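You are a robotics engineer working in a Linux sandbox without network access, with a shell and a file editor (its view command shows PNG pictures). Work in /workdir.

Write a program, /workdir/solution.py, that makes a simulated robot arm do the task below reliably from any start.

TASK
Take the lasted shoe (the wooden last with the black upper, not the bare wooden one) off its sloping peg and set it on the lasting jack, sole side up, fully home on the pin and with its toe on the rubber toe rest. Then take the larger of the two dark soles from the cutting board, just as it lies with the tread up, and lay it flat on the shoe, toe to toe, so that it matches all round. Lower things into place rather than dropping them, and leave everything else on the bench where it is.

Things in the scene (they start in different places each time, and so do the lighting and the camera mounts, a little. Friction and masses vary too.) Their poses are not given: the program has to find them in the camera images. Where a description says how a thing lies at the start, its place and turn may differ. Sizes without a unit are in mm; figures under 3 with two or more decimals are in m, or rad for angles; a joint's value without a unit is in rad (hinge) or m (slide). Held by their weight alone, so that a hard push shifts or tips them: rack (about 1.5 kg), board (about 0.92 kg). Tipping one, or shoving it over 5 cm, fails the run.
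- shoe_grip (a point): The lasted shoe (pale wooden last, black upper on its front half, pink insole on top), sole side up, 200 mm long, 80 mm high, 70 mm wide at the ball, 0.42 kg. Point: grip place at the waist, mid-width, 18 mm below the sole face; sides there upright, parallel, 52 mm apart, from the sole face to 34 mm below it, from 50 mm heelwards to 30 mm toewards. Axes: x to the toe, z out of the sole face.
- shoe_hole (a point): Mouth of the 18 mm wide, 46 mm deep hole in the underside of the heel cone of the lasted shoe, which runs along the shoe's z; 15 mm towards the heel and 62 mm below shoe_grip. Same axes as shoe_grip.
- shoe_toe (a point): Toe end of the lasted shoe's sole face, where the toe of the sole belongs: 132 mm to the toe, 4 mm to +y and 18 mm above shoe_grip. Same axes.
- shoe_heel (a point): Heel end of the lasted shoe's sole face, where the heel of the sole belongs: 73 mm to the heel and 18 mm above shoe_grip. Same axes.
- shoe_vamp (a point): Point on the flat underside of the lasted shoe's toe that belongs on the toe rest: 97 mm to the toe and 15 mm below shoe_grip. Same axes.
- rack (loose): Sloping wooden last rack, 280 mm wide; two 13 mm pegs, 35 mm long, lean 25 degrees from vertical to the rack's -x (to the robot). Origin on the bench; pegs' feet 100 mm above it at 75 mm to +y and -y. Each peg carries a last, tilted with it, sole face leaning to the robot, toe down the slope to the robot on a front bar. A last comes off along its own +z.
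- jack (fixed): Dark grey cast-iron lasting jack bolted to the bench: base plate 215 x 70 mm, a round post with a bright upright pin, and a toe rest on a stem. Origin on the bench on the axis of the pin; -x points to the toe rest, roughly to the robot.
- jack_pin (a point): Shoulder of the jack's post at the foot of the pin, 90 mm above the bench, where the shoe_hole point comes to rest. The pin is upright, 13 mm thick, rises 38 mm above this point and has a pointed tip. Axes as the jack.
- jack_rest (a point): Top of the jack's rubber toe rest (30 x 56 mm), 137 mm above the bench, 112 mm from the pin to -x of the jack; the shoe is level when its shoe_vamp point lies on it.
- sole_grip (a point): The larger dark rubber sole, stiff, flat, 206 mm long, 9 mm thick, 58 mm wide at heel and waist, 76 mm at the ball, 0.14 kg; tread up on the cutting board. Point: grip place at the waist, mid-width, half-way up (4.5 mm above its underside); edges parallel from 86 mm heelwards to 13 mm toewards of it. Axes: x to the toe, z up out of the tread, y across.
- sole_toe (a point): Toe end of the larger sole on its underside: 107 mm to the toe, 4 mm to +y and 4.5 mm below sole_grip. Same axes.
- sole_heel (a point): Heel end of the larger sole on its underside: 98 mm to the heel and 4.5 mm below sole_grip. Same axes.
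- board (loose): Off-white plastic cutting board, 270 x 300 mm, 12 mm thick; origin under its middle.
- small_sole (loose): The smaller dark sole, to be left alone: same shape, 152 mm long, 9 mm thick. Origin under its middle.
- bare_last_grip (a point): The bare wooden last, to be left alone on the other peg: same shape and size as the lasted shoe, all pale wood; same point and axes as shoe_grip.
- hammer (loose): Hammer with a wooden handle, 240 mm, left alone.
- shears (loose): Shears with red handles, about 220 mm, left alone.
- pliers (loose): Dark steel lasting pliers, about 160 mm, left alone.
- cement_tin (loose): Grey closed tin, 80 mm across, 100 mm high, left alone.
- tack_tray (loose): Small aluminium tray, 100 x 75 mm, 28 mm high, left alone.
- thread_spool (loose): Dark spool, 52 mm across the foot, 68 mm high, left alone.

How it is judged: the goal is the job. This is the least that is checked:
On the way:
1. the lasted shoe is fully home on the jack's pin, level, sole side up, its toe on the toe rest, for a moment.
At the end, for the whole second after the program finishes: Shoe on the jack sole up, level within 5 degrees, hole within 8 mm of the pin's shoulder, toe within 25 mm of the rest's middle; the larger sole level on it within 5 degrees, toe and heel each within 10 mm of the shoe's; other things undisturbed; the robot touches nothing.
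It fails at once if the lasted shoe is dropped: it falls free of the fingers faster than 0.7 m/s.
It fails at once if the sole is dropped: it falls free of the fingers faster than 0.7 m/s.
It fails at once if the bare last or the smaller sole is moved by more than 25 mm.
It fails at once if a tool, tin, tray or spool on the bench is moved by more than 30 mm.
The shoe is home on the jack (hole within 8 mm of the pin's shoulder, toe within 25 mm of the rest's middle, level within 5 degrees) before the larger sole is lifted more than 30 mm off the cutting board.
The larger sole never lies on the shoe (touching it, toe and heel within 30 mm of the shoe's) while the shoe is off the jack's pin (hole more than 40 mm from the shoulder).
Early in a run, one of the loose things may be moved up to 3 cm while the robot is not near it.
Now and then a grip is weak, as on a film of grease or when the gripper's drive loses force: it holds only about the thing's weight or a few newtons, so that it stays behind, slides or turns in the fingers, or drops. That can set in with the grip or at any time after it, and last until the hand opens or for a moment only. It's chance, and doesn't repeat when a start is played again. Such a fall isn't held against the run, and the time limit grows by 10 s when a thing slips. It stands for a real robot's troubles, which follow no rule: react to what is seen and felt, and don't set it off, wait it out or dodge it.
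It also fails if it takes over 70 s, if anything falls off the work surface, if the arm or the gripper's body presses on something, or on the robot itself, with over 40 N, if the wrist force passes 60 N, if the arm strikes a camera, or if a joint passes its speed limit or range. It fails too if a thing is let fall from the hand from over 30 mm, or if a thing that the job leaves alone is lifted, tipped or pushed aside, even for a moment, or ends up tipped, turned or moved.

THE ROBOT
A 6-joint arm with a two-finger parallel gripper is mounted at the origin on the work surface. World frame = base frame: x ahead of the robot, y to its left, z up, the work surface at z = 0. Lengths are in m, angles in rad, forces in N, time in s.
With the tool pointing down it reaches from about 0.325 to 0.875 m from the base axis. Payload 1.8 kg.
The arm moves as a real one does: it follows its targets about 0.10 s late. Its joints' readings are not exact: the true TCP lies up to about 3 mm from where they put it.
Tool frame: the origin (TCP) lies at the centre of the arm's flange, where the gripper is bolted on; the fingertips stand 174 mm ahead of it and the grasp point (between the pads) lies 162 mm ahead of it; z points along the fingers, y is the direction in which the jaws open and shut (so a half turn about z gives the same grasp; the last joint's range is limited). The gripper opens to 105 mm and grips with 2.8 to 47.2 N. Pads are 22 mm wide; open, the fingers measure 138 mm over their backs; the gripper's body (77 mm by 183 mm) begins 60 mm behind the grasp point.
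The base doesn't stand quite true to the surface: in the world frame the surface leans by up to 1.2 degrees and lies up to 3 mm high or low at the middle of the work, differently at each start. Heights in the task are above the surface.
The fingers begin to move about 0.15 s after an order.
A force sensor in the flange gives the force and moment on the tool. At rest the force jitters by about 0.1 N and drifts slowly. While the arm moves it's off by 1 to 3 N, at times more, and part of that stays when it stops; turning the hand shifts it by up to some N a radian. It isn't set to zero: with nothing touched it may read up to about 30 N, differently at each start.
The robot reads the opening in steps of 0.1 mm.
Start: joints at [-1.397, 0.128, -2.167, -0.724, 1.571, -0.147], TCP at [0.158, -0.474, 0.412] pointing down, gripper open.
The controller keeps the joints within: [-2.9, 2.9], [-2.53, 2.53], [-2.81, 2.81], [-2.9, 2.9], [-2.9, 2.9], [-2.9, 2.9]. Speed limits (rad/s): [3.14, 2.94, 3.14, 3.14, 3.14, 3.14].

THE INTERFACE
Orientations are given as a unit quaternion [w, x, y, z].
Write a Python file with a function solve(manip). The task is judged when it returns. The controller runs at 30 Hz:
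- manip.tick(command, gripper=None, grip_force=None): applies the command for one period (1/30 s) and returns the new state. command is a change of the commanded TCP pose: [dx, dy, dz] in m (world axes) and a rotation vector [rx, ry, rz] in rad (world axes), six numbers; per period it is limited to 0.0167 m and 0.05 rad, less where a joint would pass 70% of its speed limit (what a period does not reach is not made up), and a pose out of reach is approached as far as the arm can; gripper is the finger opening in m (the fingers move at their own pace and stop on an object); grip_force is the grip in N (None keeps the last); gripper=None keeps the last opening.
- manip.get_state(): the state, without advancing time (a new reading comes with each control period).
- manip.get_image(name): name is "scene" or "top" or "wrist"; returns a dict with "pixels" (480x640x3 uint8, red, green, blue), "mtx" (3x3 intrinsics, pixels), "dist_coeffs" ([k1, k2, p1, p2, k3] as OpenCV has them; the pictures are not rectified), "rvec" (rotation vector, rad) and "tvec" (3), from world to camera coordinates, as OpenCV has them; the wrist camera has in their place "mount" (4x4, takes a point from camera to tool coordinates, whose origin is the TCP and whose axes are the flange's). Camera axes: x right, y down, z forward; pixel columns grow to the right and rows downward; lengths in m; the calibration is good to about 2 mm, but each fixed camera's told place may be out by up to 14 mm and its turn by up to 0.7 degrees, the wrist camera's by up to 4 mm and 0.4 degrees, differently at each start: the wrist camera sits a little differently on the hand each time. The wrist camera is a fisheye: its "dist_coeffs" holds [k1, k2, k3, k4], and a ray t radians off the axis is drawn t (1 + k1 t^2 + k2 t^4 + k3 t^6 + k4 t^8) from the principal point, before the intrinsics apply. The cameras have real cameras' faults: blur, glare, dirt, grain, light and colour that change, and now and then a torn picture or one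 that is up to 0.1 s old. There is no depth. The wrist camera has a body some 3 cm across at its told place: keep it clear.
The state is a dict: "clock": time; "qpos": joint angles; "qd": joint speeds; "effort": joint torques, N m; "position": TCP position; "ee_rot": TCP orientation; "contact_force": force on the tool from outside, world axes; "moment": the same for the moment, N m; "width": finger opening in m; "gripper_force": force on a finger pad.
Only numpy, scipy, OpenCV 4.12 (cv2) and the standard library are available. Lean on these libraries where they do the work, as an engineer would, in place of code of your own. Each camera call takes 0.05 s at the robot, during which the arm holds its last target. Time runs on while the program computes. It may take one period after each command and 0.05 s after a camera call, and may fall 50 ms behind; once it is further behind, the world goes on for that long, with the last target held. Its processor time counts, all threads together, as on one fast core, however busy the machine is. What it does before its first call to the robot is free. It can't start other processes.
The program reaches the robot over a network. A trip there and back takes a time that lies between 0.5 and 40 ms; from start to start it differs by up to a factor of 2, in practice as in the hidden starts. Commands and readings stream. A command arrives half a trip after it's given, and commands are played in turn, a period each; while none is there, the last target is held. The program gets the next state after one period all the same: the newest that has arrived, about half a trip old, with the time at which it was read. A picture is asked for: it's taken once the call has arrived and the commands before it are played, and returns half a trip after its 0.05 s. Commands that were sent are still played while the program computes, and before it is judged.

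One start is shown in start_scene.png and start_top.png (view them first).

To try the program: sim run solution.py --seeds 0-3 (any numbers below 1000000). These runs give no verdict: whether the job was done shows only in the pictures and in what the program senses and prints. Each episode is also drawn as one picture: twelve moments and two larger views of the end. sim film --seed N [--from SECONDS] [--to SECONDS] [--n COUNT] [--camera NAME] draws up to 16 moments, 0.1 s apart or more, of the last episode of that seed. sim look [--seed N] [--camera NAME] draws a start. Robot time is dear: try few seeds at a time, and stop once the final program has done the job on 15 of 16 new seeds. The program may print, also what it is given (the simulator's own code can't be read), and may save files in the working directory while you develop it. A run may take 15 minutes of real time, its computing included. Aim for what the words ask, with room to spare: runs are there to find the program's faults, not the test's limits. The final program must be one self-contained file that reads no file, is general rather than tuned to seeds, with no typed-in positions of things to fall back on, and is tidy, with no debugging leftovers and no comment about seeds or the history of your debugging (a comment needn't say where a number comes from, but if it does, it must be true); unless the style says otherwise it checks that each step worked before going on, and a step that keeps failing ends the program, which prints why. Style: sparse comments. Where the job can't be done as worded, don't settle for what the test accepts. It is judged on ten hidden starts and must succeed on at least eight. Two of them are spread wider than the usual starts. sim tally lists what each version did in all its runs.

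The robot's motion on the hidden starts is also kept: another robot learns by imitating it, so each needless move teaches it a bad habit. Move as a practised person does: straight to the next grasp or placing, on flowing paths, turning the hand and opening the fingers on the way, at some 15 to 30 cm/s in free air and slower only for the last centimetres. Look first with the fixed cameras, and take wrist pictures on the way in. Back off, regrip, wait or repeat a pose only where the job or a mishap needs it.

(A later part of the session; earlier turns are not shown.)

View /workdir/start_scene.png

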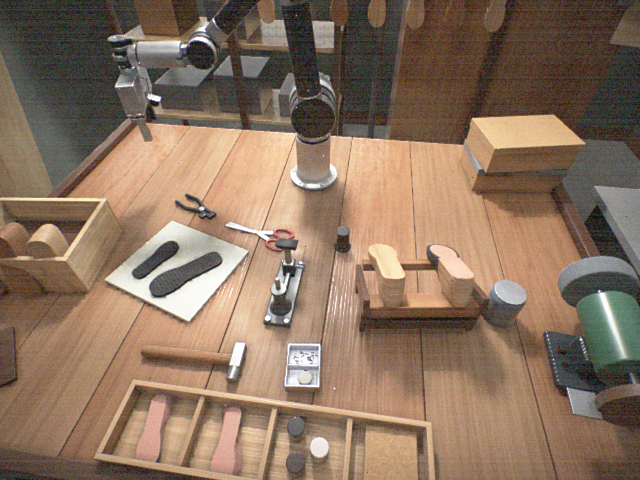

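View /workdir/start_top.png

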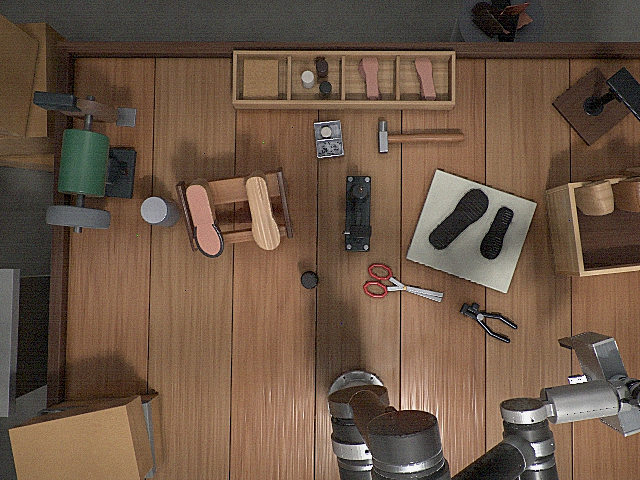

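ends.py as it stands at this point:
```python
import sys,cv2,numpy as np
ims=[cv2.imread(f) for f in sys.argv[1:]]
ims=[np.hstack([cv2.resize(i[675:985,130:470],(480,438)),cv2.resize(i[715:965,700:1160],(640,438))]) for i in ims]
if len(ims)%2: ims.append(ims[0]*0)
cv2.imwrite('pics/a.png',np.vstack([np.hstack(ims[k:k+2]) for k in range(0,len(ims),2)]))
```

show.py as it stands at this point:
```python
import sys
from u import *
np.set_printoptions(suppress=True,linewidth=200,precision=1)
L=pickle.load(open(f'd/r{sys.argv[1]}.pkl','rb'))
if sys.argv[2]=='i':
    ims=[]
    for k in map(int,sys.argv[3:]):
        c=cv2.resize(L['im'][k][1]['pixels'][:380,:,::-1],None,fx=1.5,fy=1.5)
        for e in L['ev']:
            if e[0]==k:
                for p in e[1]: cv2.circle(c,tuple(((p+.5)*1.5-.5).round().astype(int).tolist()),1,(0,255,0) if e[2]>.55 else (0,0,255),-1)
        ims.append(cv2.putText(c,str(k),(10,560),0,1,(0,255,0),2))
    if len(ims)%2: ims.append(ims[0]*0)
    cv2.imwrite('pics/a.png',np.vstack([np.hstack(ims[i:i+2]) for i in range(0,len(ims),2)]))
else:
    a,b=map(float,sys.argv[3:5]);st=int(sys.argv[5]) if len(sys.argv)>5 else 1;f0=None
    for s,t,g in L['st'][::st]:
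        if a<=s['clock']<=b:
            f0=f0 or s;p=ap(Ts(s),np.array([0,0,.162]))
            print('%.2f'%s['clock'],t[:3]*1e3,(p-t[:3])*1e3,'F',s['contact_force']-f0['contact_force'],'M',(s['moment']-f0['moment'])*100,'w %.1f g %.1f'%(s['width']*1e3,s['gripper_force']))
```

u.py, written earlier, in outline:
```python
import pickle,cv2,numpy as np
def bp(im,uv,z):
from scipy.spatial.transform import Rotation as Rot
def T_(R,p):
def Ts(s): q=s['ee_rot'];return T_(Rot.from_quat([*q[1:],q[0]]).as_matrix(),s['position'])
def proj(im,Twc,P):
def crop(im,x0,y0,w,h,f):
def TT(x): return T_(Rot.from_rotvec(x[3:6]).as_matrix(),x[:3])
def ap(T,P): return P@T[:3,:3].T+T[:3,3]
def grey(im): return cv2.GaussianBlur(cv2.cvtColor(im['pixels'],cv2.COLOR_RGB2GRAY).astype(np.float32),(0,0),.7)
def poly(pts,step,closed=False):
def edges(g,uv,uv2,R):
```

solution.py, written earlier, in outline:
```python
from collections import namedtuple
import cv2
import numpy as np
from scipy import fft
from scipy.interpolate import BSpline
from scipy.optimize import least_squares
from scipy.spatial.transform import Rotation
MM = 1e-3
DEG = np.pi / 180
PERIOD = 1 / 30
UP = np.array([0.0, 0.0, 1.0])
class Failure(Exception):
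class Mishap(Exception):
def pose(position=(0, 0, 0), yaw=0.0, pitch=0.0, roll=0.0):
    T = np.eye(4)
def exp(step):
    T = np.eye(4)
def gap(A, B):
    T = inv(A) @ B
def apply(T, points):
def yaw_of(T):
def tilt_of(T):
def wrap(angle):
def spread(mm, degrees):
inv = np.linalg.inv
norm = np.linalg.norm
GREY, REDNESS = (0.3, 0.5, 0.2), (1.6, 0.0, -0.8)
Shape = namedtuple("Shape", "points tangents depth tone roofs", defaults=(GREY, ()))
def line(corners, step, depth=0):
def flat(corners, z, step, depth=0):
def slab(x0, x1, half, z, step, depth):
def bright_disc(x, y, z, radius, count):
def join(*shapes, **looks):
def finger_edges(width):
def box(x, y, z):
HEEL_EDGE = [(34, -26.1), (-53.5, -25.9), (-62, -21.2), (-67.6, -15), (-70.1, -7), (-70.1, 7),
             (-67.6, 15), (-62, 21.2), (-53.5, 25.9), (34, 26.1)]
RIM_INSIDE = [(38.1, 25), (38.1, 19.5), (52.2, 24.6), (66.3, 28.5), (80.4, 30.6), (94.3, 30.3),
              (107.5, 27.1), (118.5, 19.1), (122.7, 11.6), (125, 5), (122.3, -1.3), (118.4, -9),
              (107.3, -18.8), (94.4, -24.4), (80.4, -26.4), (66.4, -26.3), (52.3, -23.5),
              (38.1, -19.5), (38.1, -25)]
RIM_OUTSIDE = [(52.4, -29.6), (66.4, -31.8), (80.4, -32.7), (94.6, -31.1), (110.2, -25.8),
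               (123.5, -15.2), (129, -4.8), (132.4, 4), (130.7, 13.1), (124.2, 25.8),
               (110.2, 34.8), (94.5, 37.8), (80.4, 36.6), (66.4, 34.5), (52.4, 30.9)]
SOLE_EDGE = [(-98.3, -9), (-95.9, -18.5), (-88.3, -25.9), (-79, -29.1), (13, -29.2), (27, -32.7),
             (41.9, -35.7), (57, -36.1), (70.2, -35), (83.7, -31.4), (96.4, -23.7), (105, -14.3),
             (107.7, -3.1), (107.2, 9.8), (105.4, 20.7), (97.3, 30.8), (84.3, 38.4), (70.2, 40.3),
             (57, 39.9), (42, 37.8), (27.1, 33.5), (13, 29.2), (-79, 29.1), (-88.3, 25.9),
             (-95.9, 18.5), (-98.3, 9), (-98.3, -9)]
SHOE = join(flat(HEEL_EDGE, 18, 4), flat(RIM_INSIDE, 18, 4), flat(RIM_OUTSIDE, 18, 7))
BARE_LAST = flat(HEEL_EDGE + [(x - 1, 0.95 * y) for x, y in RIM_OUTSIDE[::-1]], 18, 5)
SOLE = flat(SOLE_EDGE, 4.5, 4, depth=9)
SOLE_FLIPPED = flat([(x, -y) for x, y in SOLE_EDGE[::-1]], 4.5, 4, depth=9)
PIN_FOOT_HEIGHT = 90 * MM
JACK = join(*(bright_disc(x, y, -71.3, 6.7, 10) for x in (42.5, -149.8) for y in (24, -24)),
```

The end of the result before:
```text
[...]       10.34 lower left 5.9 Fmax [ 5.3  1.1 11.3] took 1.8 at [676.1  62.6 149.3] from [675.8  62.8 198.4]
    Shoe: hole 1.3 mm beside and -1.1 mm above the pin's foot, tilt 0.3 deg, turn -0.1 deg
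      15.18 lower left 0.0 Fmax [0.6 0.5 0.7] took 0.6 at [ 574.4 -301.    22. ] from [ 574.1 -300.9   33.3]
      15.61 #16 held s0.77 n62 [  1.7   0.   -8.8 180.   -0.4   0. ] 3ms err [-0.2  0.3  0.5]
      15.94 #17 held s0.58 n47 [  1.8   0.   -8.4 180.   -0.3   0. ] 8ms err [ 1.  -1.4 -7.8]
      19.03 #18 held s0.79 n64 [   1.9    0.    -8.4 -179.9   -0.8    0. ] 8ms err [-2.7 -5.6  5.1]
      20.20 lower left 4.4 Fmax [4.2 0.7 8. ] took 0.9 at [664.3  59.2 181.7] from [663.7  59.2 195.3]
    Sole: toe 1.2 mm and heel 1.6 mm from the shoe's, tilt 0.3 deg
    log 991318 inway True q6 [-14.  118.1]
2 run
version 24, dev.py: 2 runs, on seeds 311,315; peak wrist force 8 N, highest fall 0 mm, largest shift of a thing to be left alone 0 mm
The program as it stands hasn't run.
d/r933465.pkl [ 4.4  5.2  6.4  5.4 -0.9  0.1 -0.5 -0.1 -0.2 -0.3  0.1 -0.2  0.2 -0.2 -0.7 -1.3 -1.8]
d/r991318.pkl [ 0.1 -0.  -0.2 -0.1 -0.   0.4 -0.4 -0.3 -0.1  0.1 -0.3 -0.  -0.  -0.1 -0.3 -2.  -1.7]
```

```bash
cd /workdir && sim run solution.py --seeds 400-405 2>&1 | cut -c1-200 | grep -v "drawn\|printed"; python3 ends.py pics/film_*_40[0-5].png; sim tally | tail -1
```

View /workdir/pics/a.png

```text
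seed 400: ran (19.01 s, 0.23 s of it while the program computed)
  peaks (forces smoothed over 0.04 s; joint_speed as a share of its limit): {'wrist_N': 8.33, 'joint_speed': 0.46}
    Shoe: hole 2.1 mm beside and -1.1 mm above the pin's foot, tilt 0.6 deg, turn -0.1 deg
    Sole: toe 1.3 mm and heel 1.4 mm from the shoe's, tilt 0.2 deg
    Done: the shoe is home on the jack and the sole lies on it.
seed 401: ran (22.18 s, 0.21 s of it while the program computed)
  peaks (forces smoothed over 0.04 s; joint_speed as a share of its limit): {'wrist_N': 7.54, 'joint_speed': 0.46}
    Shoe: hole 3.3 mm beside and -1.1 mm above the pin's foot, tilt 0.0 deg, turn -0.5 deg
    Sole: toe 1.0 mm and heel 1.1 mm from the shoe's, tilt 0.1 deg
    Done: the shoe is home on the jack and the sole lies on it.
seed 402: ran (21.78 s, 0.23 s of it while the program computed)
  peaks (forces smoothed over 0.04 s; joint_speed as a share of its limit): {'wrist_N': 18.52, 'joint_speed': 0.46}
    5.7 s: the grip on the shoe is too weak
    Shoe: hole 2.5 mm beside and 0.4 mm above the pin's foot, tilt 0.8 deg, turn -0.1 deg
    Sole: toe 1.4 mm and heel 1.4 mm from the shoe's, tilt 0.3 deg
    Done: the shoe is home on the jack and the sole lies on it.
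seed 403: ran (24.13 s, 0.23 s of it while the program computed)
  peaks (forces smoothed over 0.04 s; joint_speed as a share of its limit): {'wrist_N': 25.42, 'joint_speed': 0.49}
    Shoe: hole 2.9 mm beside and -5.9 mm above the pin's foot, tilt 0.0 deg, turn -0.0 deg
    13.1 s: the hand met something on the way
    14.7 s: the hand met something on the way
    16.3 s: the hand met something on the way
    17.9 s: the hand met something on the way
    19.6 s: the hand met something on the way
    21.2 s: the hand met something on the way
    22.8 s: the hand met something on the way
    Stopped: 7 tries failed; at the last, the hand met something on the way
seed 404: ran (20.9 s, 0.27 s of it while the program computed)
  peaks (forces smoothed over 0.04 s; joint_speed as a share of its limit): {'wrist_N': 10.29, 'joint_speed': 0.46}
    Shoe: hole 3.9 mm beside and 1.0 mm above the pin's foot, tilt 2.5 deg, turn 0.5 deg
    Sole: toe 1.6 mm and heel 1.2 mm from the shoe's, tilt 0.4 deg
    Done: the shoe is home on the jack and the sole lies on it.
seed 405: ran (34.62 s, 0.21 s of it while the program computed)
  peaks (forces smoothed over 0.04 s; joint_speed as a share of its limit): {'wrist_N': 10.56, 'joint_speed': 0.49}
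    Shoe: hole 3.7 mm beside and 0.4 mm above the pin's foot, tilt 1.0 deg, turn -0.2 deg
    15.8 s: the fingers closed to 42 mm, not on the sole's waist
    18.9 s: the fingers closed to 42 mm, not on the sole's waist
    22.2 s: the fingers closed to 42 mm, not on the sole's waist
    25.3 s: the fingers closed to 42 mm, not on the sole's waist
    Sole: toe 0.8 mm and heel 0.7 mm from the shoe's, tilt 0.3 deg
    Done: the shoe is home on the jack and the sole lies on it.
6 run
version 25, solution.py as it stands: 6 runs, on seeds 400-405; peak wrist force 25 N, highest fall 0 mm, largest shift of a thing to be left alone 0 mm
```

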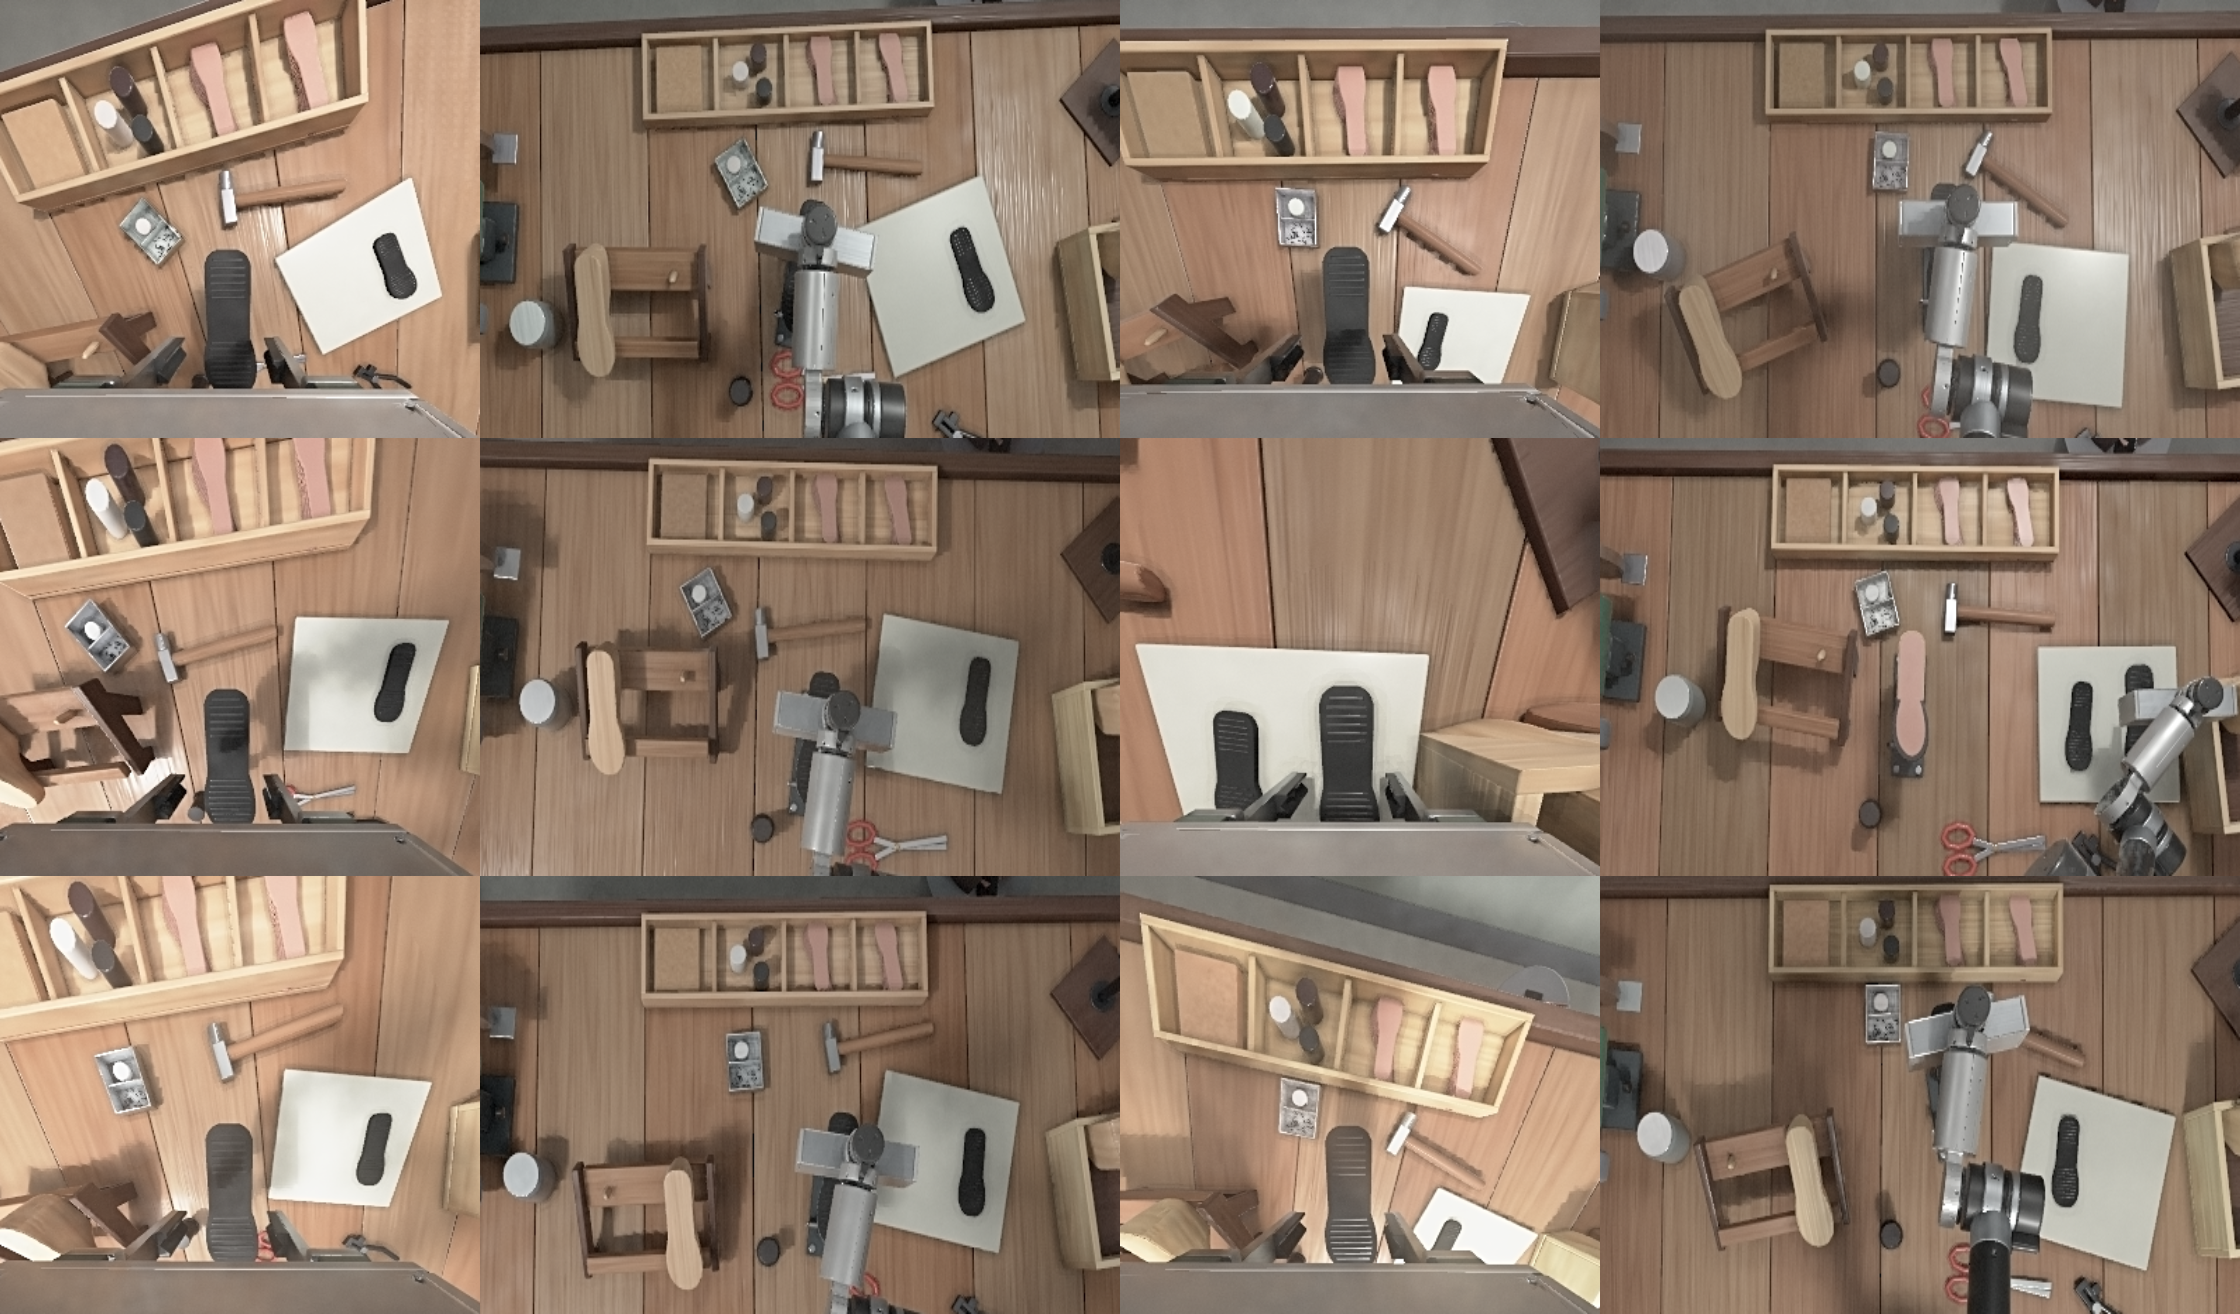

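```bash
cd /workdir && sim film --seed 403 --from 12.4 --to 13.3 --n 4; cp $(ls -t pics/part_*_403.png | head -1) pics/b.png; sim run dev.py --seeds 405 2>&1 | cut -c1-200 | grep -v " jack \|shoe ok\|drawn"; sim look --seed 403 --camera top
```

View /workdir/pics/b.png

```text
picture: /workdir/pics/part_9_403.png
seed 405: ran (23.72 s, 0.44 s of it while the program computed)
  peaks (forces smoothed over 0.04 s; joint_speed as a share of its limit): {'wrist_N': 8.54, 'joint_speed': 0.5}
  printed:
      5.58 lower left 0.0 Fmax [0.5 0.7 0.9] took 0.5 at [451.7 408.9 145.2] from [445.6 407.8 157.8]
      6.04 #6 held s0.67 n40 [ 14.1   0.    3.9 179.3   1.    0. ] 4ms err [ 0.4 -0.4  0.3]
      6.43 #7 held s0.67 n40 [ 13.7   0.    2.  179.1   1.5   0. ] 12ms err [ 6.4 -1.4 -4.5]
      8.07 #8 held s0.70 n45 [ 13.8   0.   -2.2 179.4   0.4   0. ] 3ms err [-11.9  16.1   6.3]
      8.10 TIGHTEN 0.051947999999999994 25.970174968242645
      8.36 #9 held s0.73 n47 [ 13.2   0.   -3.6 179.5  -0.3   0. ] 8ms err [-11.9  19.7   9.7]
      8.93 #10 held s0.51 n37 [ 12.9   0.   -4.2 179.2  -0.8   0. ] 84ms err [-3.4  4.9  5.8]
      11.07 lower left 6.2 Fmax [2.9 0.7 9. ] took 1.8 at [650.5 -14.4 155.4] from [649.6 -14.1 204.5]
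      11.43 #11 shoe NO s0.20 n12 [ 663.8  -17.1  156.  -168.1    0.6    0.1] -> [ 663.3  -11.9  151.5 -169.5    0.5    0.1] d3.0 11ms
      12.26 #12 shoe NO s0.28 n27 [ 664.5   -6.5  159.5 -163.2   -0.6    0.1] -> [ 663.3  -11.9  151.5 -169.5    0.5    0.1] d6.0 10ms
      12.31 #13 shoe NO s0.28 n27 [ 666.3   -6.4  160.9 -163.5    0.2    0.1] -> [ 663.3  -11.9  151.5 -169.5    0.5    0.1] d6.0 8ms
      12.37 #14 shoe NO s0.28 n27 [ 664.8   -6.5  159.5 -163.3   -0.7    0.1] -> [ 663.3  -11.9  151.5 -169.5    0.5    0.1] d6.0 8ms
    12.4 s: the shoe is not home on the jack
      12.46 #15 shoe NO s0.28 n28 [ 670.1   -4.8  154.9 -163.7   -1.5   -0. ] -> [ 662.5  -11.6  152.6 -169.4    0.2    0. ] d15.0 10ms
      12.52 #16 shoe NO s0.31 n30 [ 667.8   -6.8  162.6 -163.8    0.5    0. ] -> [ 662.5  -11.6  152.6 -169.4    0.2    0. ] d15.0 8ms
      12.57 #17 shoe NO s0.29 n29 [ 669.7   -4.2  151.7 -163.3   -2.7   -0. ] -> [ 662.5  -11.6  152.6 -169.4    0.2    0. ] d15.0 11ms
    Shoe: hole 3.1 mm beside and 0.6 mm above the pin's foot, tilt 1.0 deg, turn 0.2 deg
      15.22 #19 sole ok s0.96 n100 [ 495.1 -404.4   11.9  168.3    0.2   -0. ] -> [ 495.1 -405.    13.1  168.3    0.2   -0. ] d4.4 16ms
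      15.69 #20 sole ok s0.99 n124 [ 496.2 -405.3   14.4  168.4    0.1    0. ] -> [ 495.9 -405.1   13.9  168.3    0.2   -0. ] d2.8 8ms
      16.12 #21 sole ok s0.99 n93 [ 496.2 -405.    14.5  168.4    0.2   -0. ] -> [ 496.1 -405.    14.3  168.4    0.2   -0. ] d1.7 7ms
      17.02 lower left 0.0 Fmax [0.9 0.5 0.7] took 0.8 at [ 496.  -405.1   24.5] from [ 495.  -404.8   35.7]
      17.45 #22 held s0.77 n62 [  0.1   0.   -8.8 179.9   0.    0. ] 8ms err [ 1.9 -0.5  0.4]
      17.77 #23 held s0.84 n68 [  0.2   0.   -8.7 179.9   0.2   0. ] 8ms err [-0.2  0.4 -8.6]
      19.98 #24 held s0.80 n65 [  0.1   0.   -8.7 179.9   0.3   0. ] 7ms err [-4.2 -5.6  5.5]
      21.27 lower left 2.7 Fmax [3.4 1.  7.8] took 1.0 at [640.1 -17.2 183.7] from [639.7 -16.9 199. ]
      22.37 #25 sole ok s0.95 n100 [ 640.3  -17.1  174.1 -169.2    0.4    0.1] -> [ 640.3  -17.1  174.4 -169.2    0.4    0.1] d1.7 8ms
    Sole: toe 0.9 mm and heel 0.6 mm from the shoe's, tilt 0.2 deg
    log 983476 inway True q6 [-34.3  28.4]
1 run
picture: /workdir/pics/look_3.png
```

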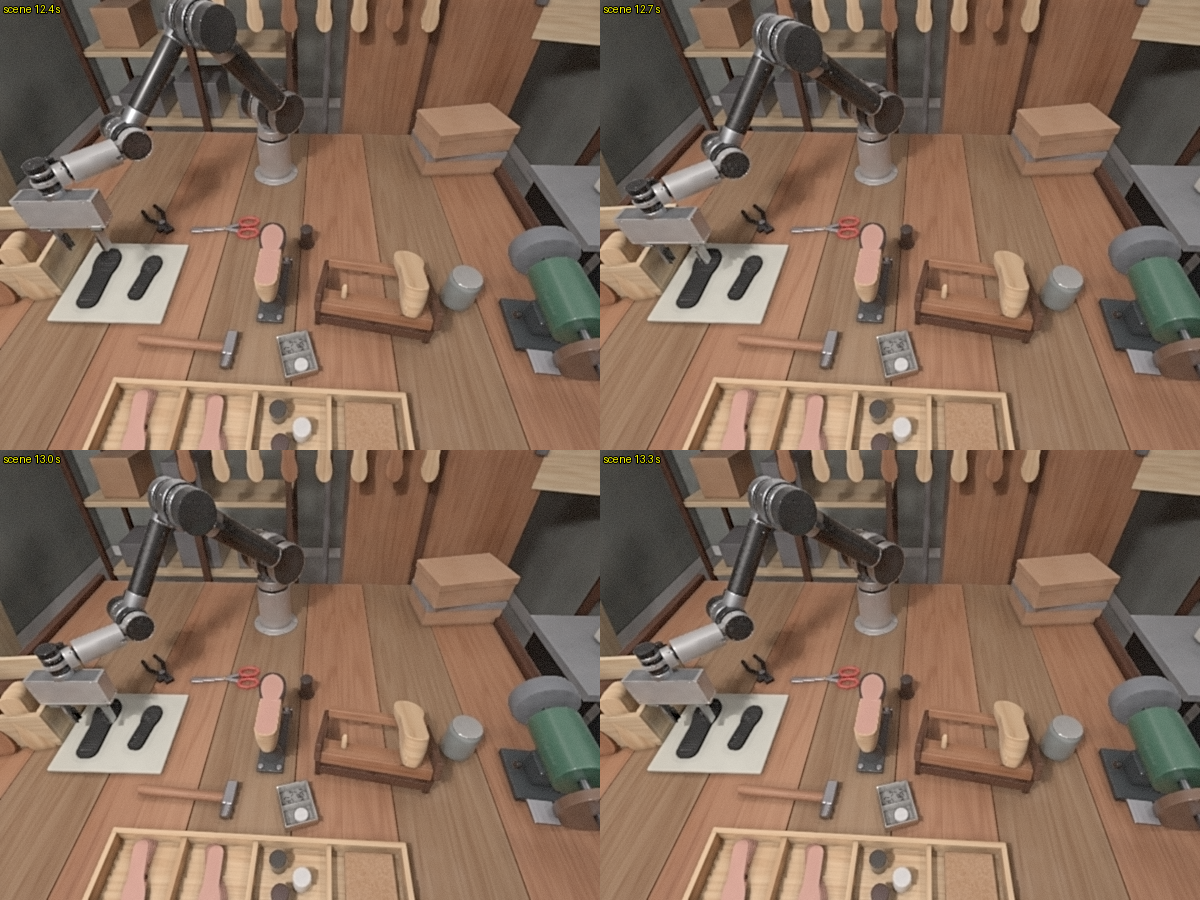

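```bash
cd /workdir && python3 show.py 983476 i 0 6 11 12 18 21; ls -t pics/film_*405* 
```

View /workdir/pics/a.png

View /workdir/pics/look_3.png

```text
pics/film_92_405.png
pics/film_91_405.png
```

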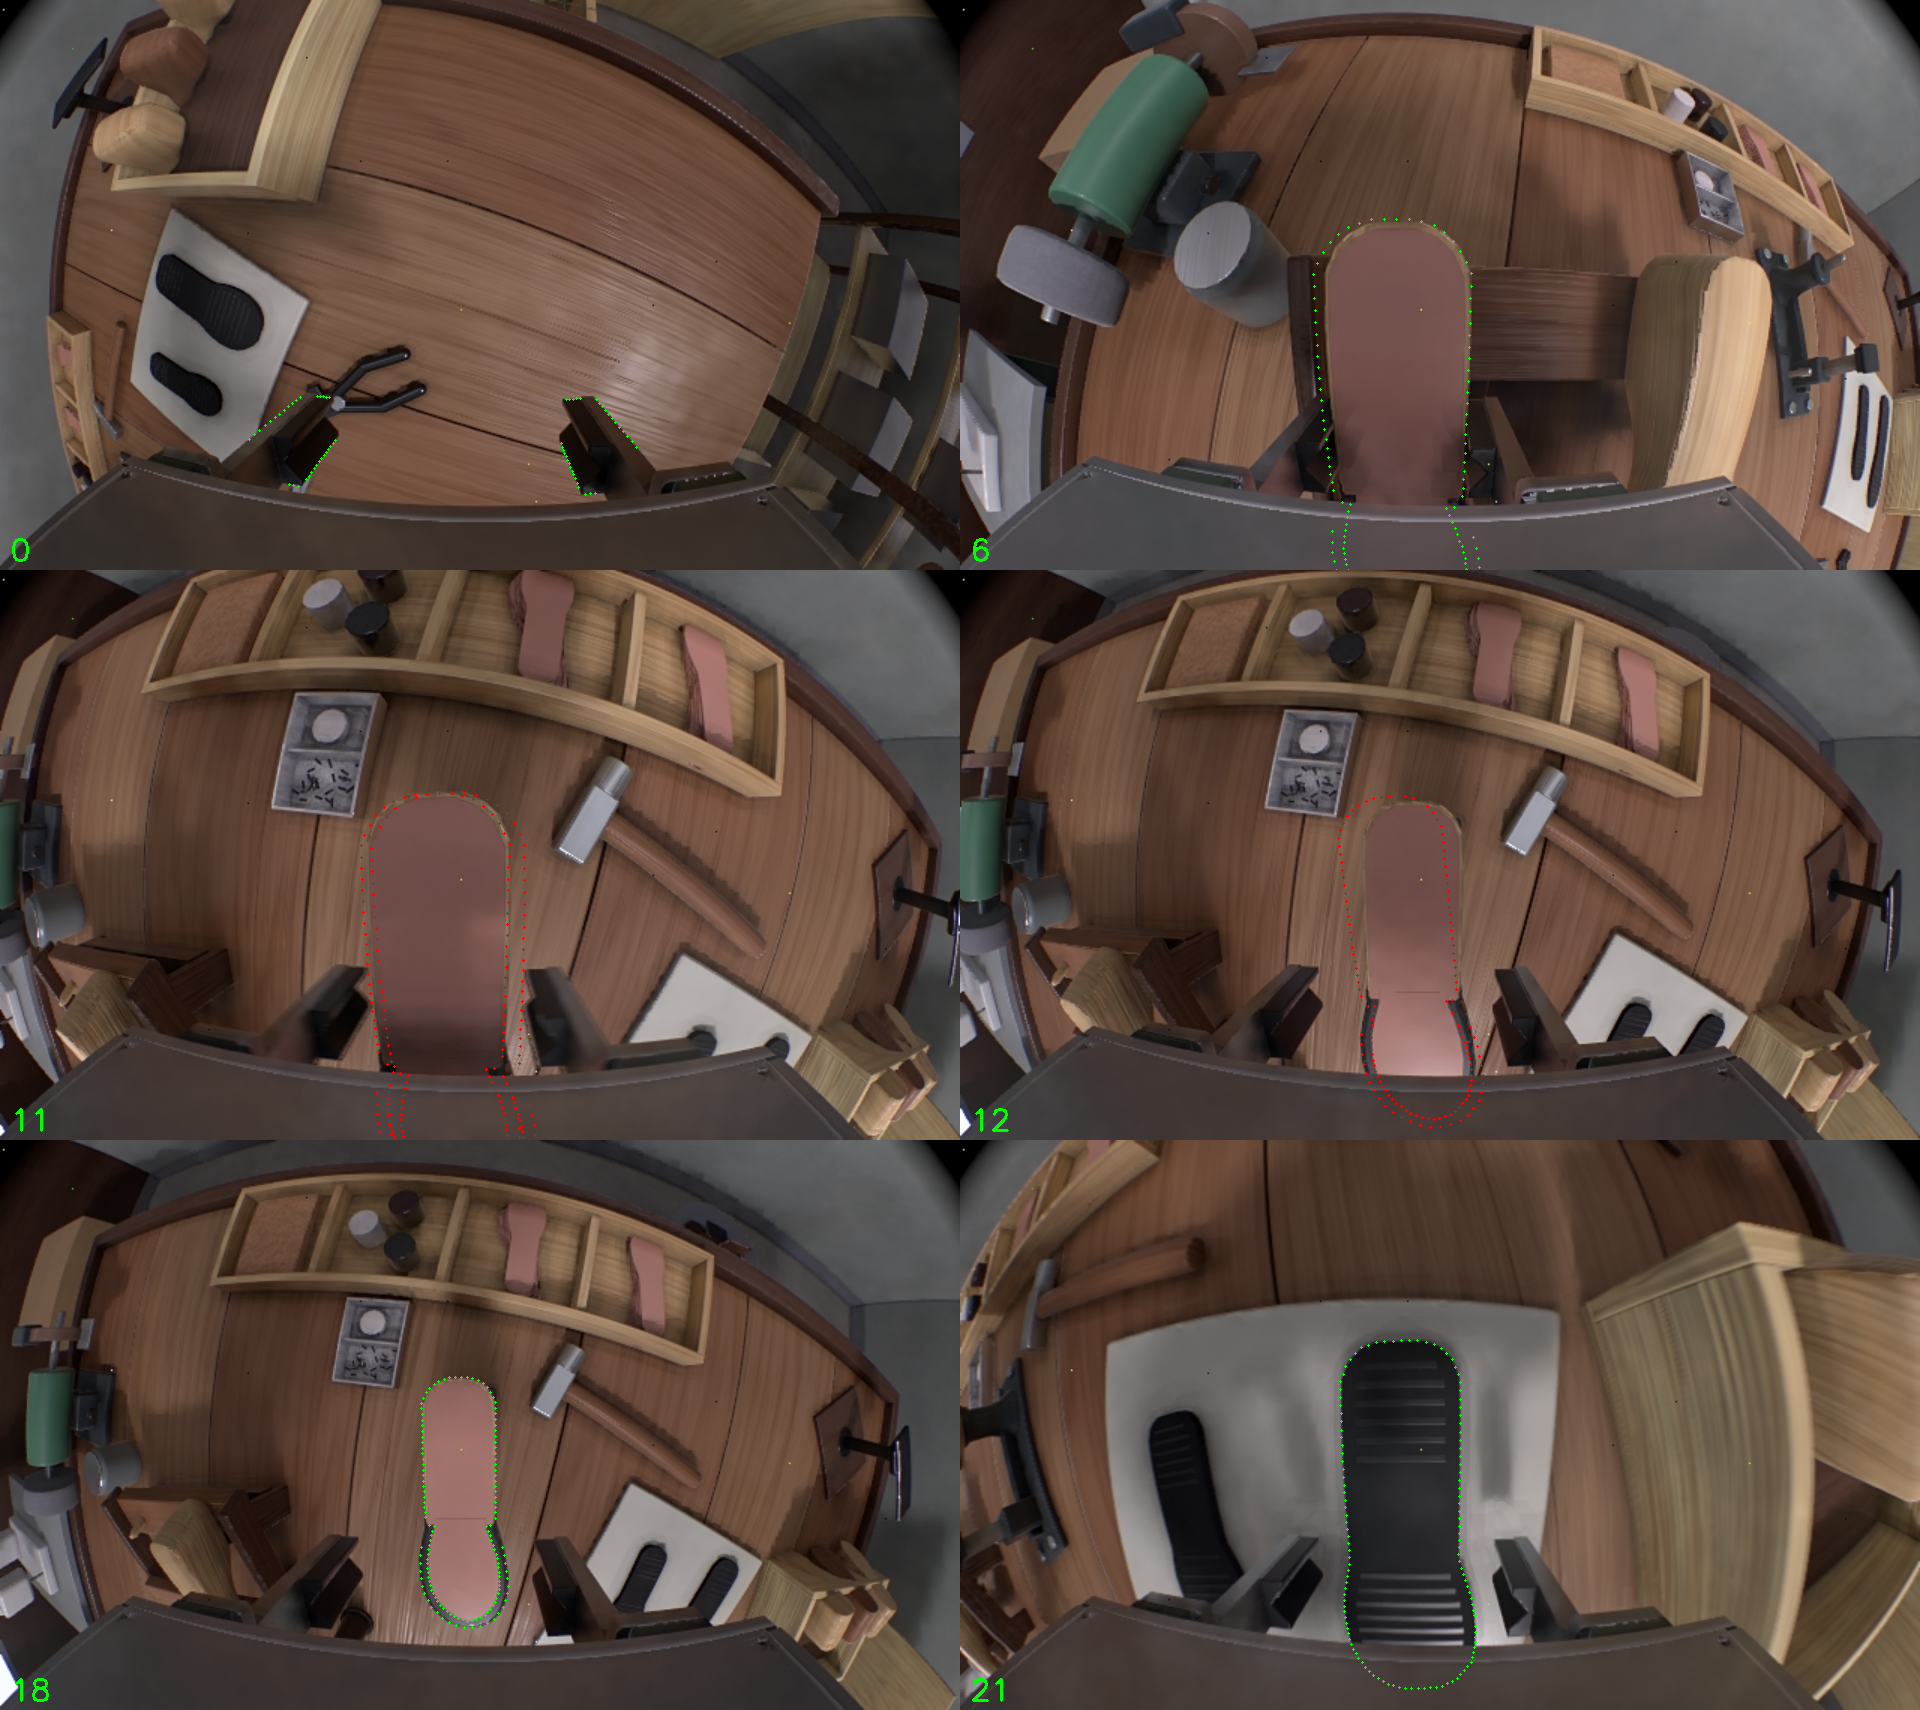

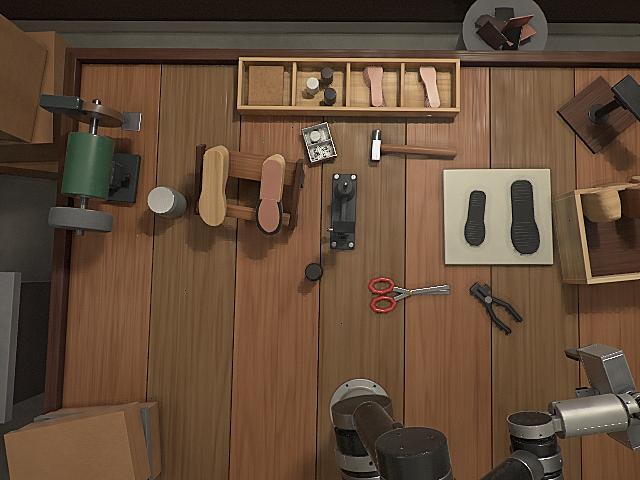

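```bash
cd /workdir && cat > t9.py <<'E'
from solution import *
from u import Ts
import pickle,glob
np.set_printoptions(suppress=True,linewidth=200,precision=1)
L=pickle.load(open('d/r983476.pkl','rb'))
n,im,st=L['im'][21];C=Ts(st)@im['mount']
sole=pose((.4961,-.405,.0143),168.4*DEG)
def ray(u,v):
    p=cv2.fisheye.undistortPoints(np.array([[[u,v]]],float),im['mtx'],im['dist_coeffs'])[0,0];return C[:3,:3]@[*p,1]
def at(u,v,z):
    d=ray((u-960)/1.5,(v-1140)/1.5);return apply(inv(sole),C[:3,3]+d*(z-C[2,3])/d[2])*1e3
print(C[:3,3])
for uv in((1588,1305),(1650,1500),(1660,1620)):print('foot',at(*uv,-.002))
for z in(.09,.1,.11,.12):print(z,[at(*uv,z) for uv in((1778,1272),(1788,1450),(1775,1650))])
f=lambda T:np.r_[T[:3,3]*1e3,Rotation.from_matrix(T[:3,:3]).as_euler('ZYX',True)]
for tone in(GREY,(.65,-.5,.65),(1,-1.5,1.1),(1.2,-2.5,1.8)):
  print(tone);S=SHOE._replace(tone=tone)
  for fn in sorted(glob.glob('d/r*.pkl')):
    L=pickle.load(open(fn,'rb'))
    if not isinstance(L,dict) or 'im' not in L or 'mount' not in L['im'][0][1] or fn[3:9] in('832071','981313','032301','713337'): continue
    im=L['im'][0][1];told=inv(im['mount'])
    fit=View(im,np.eye(4)).refine(finger_edges(L['im'][0][2]['width']),told,told,spread(2.5,.25),(9,5,2.5,1.5));mount=FLANGE@inv(fit.pose)
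    T=pose((.0155,0,.0015),np.pi);o=[];P=[]
    for n,im,st in L['im']:
        if n=='wrist' and abs(st['width']-.052)<.002:
            v=View(im,mount);v.hide_gripper_body();F=v.refine(S,T,T,spread([3,1,3],[.3,2,1]),(4,2,1.5))
            if F.support>.5:T=F.pose
            o.append('%.2f'%F.support);P.append(f(T)[[0,2,4]])
    print('  ',fn,*o[:6],P[0],P[-1])
E
OMP_NUM_THREADS=1 python3 t9.py
```

View /workdir/pics/film_91_405.png

```text
[ 0.6 -0.4  0.2]
foot [-125.2  102.7  -16.3]
foot [-13.6 149.7 -16.3]
foot [ 77.3 181.1 -16.3]
0.09 [array([-136.9,  162. ,   75.7]), array([-59.8, 164.6,  75.7]), array([ 49.5, 208.8,  75.7])]
0.1 [array([-130. ,  148. ,   85.7]), array([-60.5, 150.3,  85.7]), array([ 38. , 190.2,  85.7])]
0.11 [array([-123.1,  133.9,   95.7]), array([-61.2, 136.1,  95.7]), array([ 26.6, 171.6,  95.7])]
0.12 [array([-116.2,  119.9,  105.7]), array([-61.9, 121.8, 105.7]), array([ 15.1, 152.9, 105.7])]
(0.3, 0.5, 0.2)
   d/r124176.pkl 0.91 0.86 0.91 0.89 0.86 0.91 [15.7  2.3 -0.7] [15.6  3.1  2.4]
   d/r227862.pkl 0.85 0.38 0.90 0.80 0.80 0.65 [15.   0.  -0.3] [15.4  0.4  1.4]
   d/r374570.pkl 0.93 0.85 0.71 0.71 0.82 [14.5 -0.1 -0.5] [13.6 -1.  -0.8]
   d/r398734.pkl 0.88 0.87 0.82 0.93 0.90 [15.2  0.9  0.8] [15.4 -0.6  1. ]
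   d/r567893.pkl 0.85 0.87 0.68 0.55 [15.6  0.9 -0.5] [14.6 -0.7 -1.7]
   d/r685382.pkl 0.78 0.82 0.70 0.83 0.90 0.87 [15.2  0.8 -0.8] [14.4 -2.   1.2]
   d/r690018.pkl 0.79 0.86 0.85 0.65 0.71 0.68 [16.1  1.8 -0.8] [14.8 -0.  -0.9]
   d/r781170.pkl 0.80 0.80 0.77 0.80 0.80 0.82 [14.5  0.4  0.2] [15.5  0.   1. ]
   d/r802757.pkl 0.84 0.78 0.80 0.77 [15.5  1.8  0.7] [15.2  2.3  1.1]
   d/r932394.pkl 0.89 0.87 0.77 0.74 [15.8  1.9  0.3] [15.3  0.7 -0.5]
   d/r933465.pkl 0.83 0.83 0.80 0.78 0.77 [15.3  1.6  0.7] [14.9  1.3 -0.2]
   d/r946365.pkl 0.92 0.92 0.94 0.87 [15.5  1.8  0.1] [15.2  1.8 -0.1]
   d/r983476.pkl 0.95 0.94 0.72 0.78 0.62 [14.1 -1.9  0.4] [12.9 -4.3 -0.9]
   d/r991318.pkl 0.85 0.82 0.77 0.78 0.75 [15.5  1.3  0.6] [13.9 -0.6  1.1]
(0.65, -0.5, 0.65)
   d/r124176.pkl 0.88 0.81 0.86 0.84 0.84 0.89 [15.7  2.3 -0.8] [15.7  3.1  2.3]
   d/r227862.pkl 0.84 0.48 0.87 0.79 0.77 0.63 [15.   0.  -0.3] [15.2 -0.6  0.3]
   d/r374570.pkl 0.87 0.84 0.68 0.66 0.74 [14.6  0.  -0.6] [13.6 -1.1 -0.7]
   d/r398734.pkl 0.87 0.82 0.76 0.88 0.88 [15.2  0.9  0.8] [15.5 -1.2  1.3]
   d/r567893.pkl 0.85 0.83 0.65 0.68 [15.7  0.8 -0.4] [14.6 -2.3 -1.8]
   d/r685382.pkl 0.80 0.82 0.62 0.83 0.87 0.85 [15.2  0.8 -0.7] [14.3 -2.   1. ]
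   d/r690018.pkl 0.76 0.86 0.83 0.61 0.67 0.64 [16.1  1.6 -1. ] [14.7 -0.5 -0.8]
   d/r781170.pkl 0.79 0.74 0.71 0.82 0.77 0.74 [14.6 -0.2  0.1] [15.4  0.2  0.7]
   d/r802757.pkl 0.78 0.78 0.69 0.64 [15.4  1.9  0.4] [15.1  2.2  0.5]
   d/r932394.pkl 0.79 0.84 0.63 0.76 [15.7  1.9  0. ] [15.1  0.6 -0.5]
   d/r933465.pkl 0.82 0.77 0.69 0.74 0.75 [15.2  1.4  0.6] [15.   0.8  0.1]
   d/r946365.pkl 0.87 0.90 0.90 0.89 [15.5  1.8  0.1] [15.3  1.4 -0.1]
   d/r983476.pkl 0.94 0.92 0.70 0.77 0.64 [14.1 -1.8  0.4] [12.7 -4.5 -1.1]
   d/r991318.pkl 0.74 0.82 0.70 0.63 0.67 [15.3  1.5  0. ] [13.8 -0.7  0.8]
(1, -1.5, 1.1)
   d/r124176.pkl 0.80 0.80 0.81 0.83 0.77 0.80 [15.7  2.3 -1. ] [15.7  3.1  2.1]
   d/r227862.pkl 0.82 0.38 0.82 0.83 0.76 0.48 [15.1 -0.4 -0.1] [14.5 -1.7 -2.4]
   d/r374570.pkl 0.82 0.81 0.56 0.58 0.63 [14.7 -0.2 -0.5] [13.4 -1.9 -0.8]
   d/r398734.pkl 0.83 0.80 0.73 0.73 0.70 [15.2  0.8  0.8] [15.6 -1.5  1.3]
   d/r567893.pkl 0.72 0.73 0.46 0.62 [15.6  0.6 -0.6] [13.4 -1.3 -2. ]
   d/r685382.pkl 0.77 0.77 0.58 0.75 0.82 0.90 [15.3  0.7 -0.4] [11.9 -5.3 -4.1]
   d/r690018.pkl 0.70 0.77 0.80 0.42 0.61 0.58 [16.2  2.1 -0.2] [16.5 -0.8 -1.1]
   d/r781170.pkl 0.65 0.62 0.67 0.65 0.57 0.63 [14.8 -0.4 -0.2] [15.5 -0.5  1.6]
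   d/r802757.pkl 0.67 0.71 0.70 0.59 [15.4  0.9 -0.1] [12.9  0.2  0.3]
   d/r932394.pkl 0.67 0.70 0.64 0.67 [15.8  1.3  0.4] [16.  -0.7  0.3]
   d/r933465.pkl 0.75 0.77 0.61 0.65 0.66 [15.3  1.7  0.5] [15.2  0.5  0.7]
   d/r946365.pkl 0.81 0.77 0.84 0.81 [15.5  1.5  0.3] [15.5  0.4  0.3]
   d/r983476.pkl 0.86 0.81 0.58 0.64 0.70 [14.1 -2.   0.2] [11.3 -6.8 -0.8]
   d/r991318.pkl 0.73 0.70 0.66 0.66 0.69 [15.2  1.4 -0.3] [14.1 -3.2  0.7]
(1.2, -2.5, 1.8)
   d/r124176.pkl 0.69 0.59 0.62 0.56 0.64 0.66 [15.6  2.2 -1.4] [16.4 -1.3  2.4]
   d/r227862.pkl 0.68 0.33 0.56 0.59 0.55 0.42 [15.  -0.4 -0.5] [15.2 -2.2  0.3]
   d/r374570.pkl 0.59 0.55 0.67 0.72 0.68 [15.3 -2.5  0.2] [16.4 -8.8 -0.8]
   d/r398734.pkl 0.64 0.72 0.67 0.62 0.73 [15.2  0.6  0.6] [15.8 -4.2 -1.8]
   d/r567893.pkl 0.72 0.74 0.62 0.62 [15.9 -0.8 -0.5] [13.6 -2.1 -0.5]
   d/r685382.pkl 0.45 0.56 0.60 0.65 0.61 0.61 [15.5  1.5  0. ] [ 13.2 -12.2   0.4]
   d/r690018.pkl 0.62 0.58 0.58 0.82 0.88 0.88 [14.4  0.6  0.9] [14.2 -8.2 -1.9]
   d/r781170.pkl 0.60 0.61 0.60 0.71 0.67 0.66 [18.  -3.7 -1.4] [17.6 -7.5 -0.9]
   d/r802757.pkl 0.67 0.60 0.61 0.75 [15.5  0.2 -0.5] [13.3 -0.3 -0.1]
   d/r932394.pkl 0.82 0.84 0.74 0.77 [14.   0.2  0.1] [13.8 -0.5  0.2]
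   d/r933465.pkl 0.55 0.58 0.73 0.72 0.78 [15.6  0.2  0.7] [12.8 -1.9 -0. ]
   d/r946365.pkl 0.50 0.53 0.58 0.60 [15.5  1.5  0. ] [15.9 -3.6  0.3]
   d/r983476.pkl 0.67 0.58 0.34 0.56 0.59 [14.  -2.1 -0.5] [11.7 -5.7 -0.3]
   d/r991318.pkl 0.72 0.73 0.67 0.59 0.72 [15.5 -1.1 -0.6] [12.1 -3.2  0.4]
```

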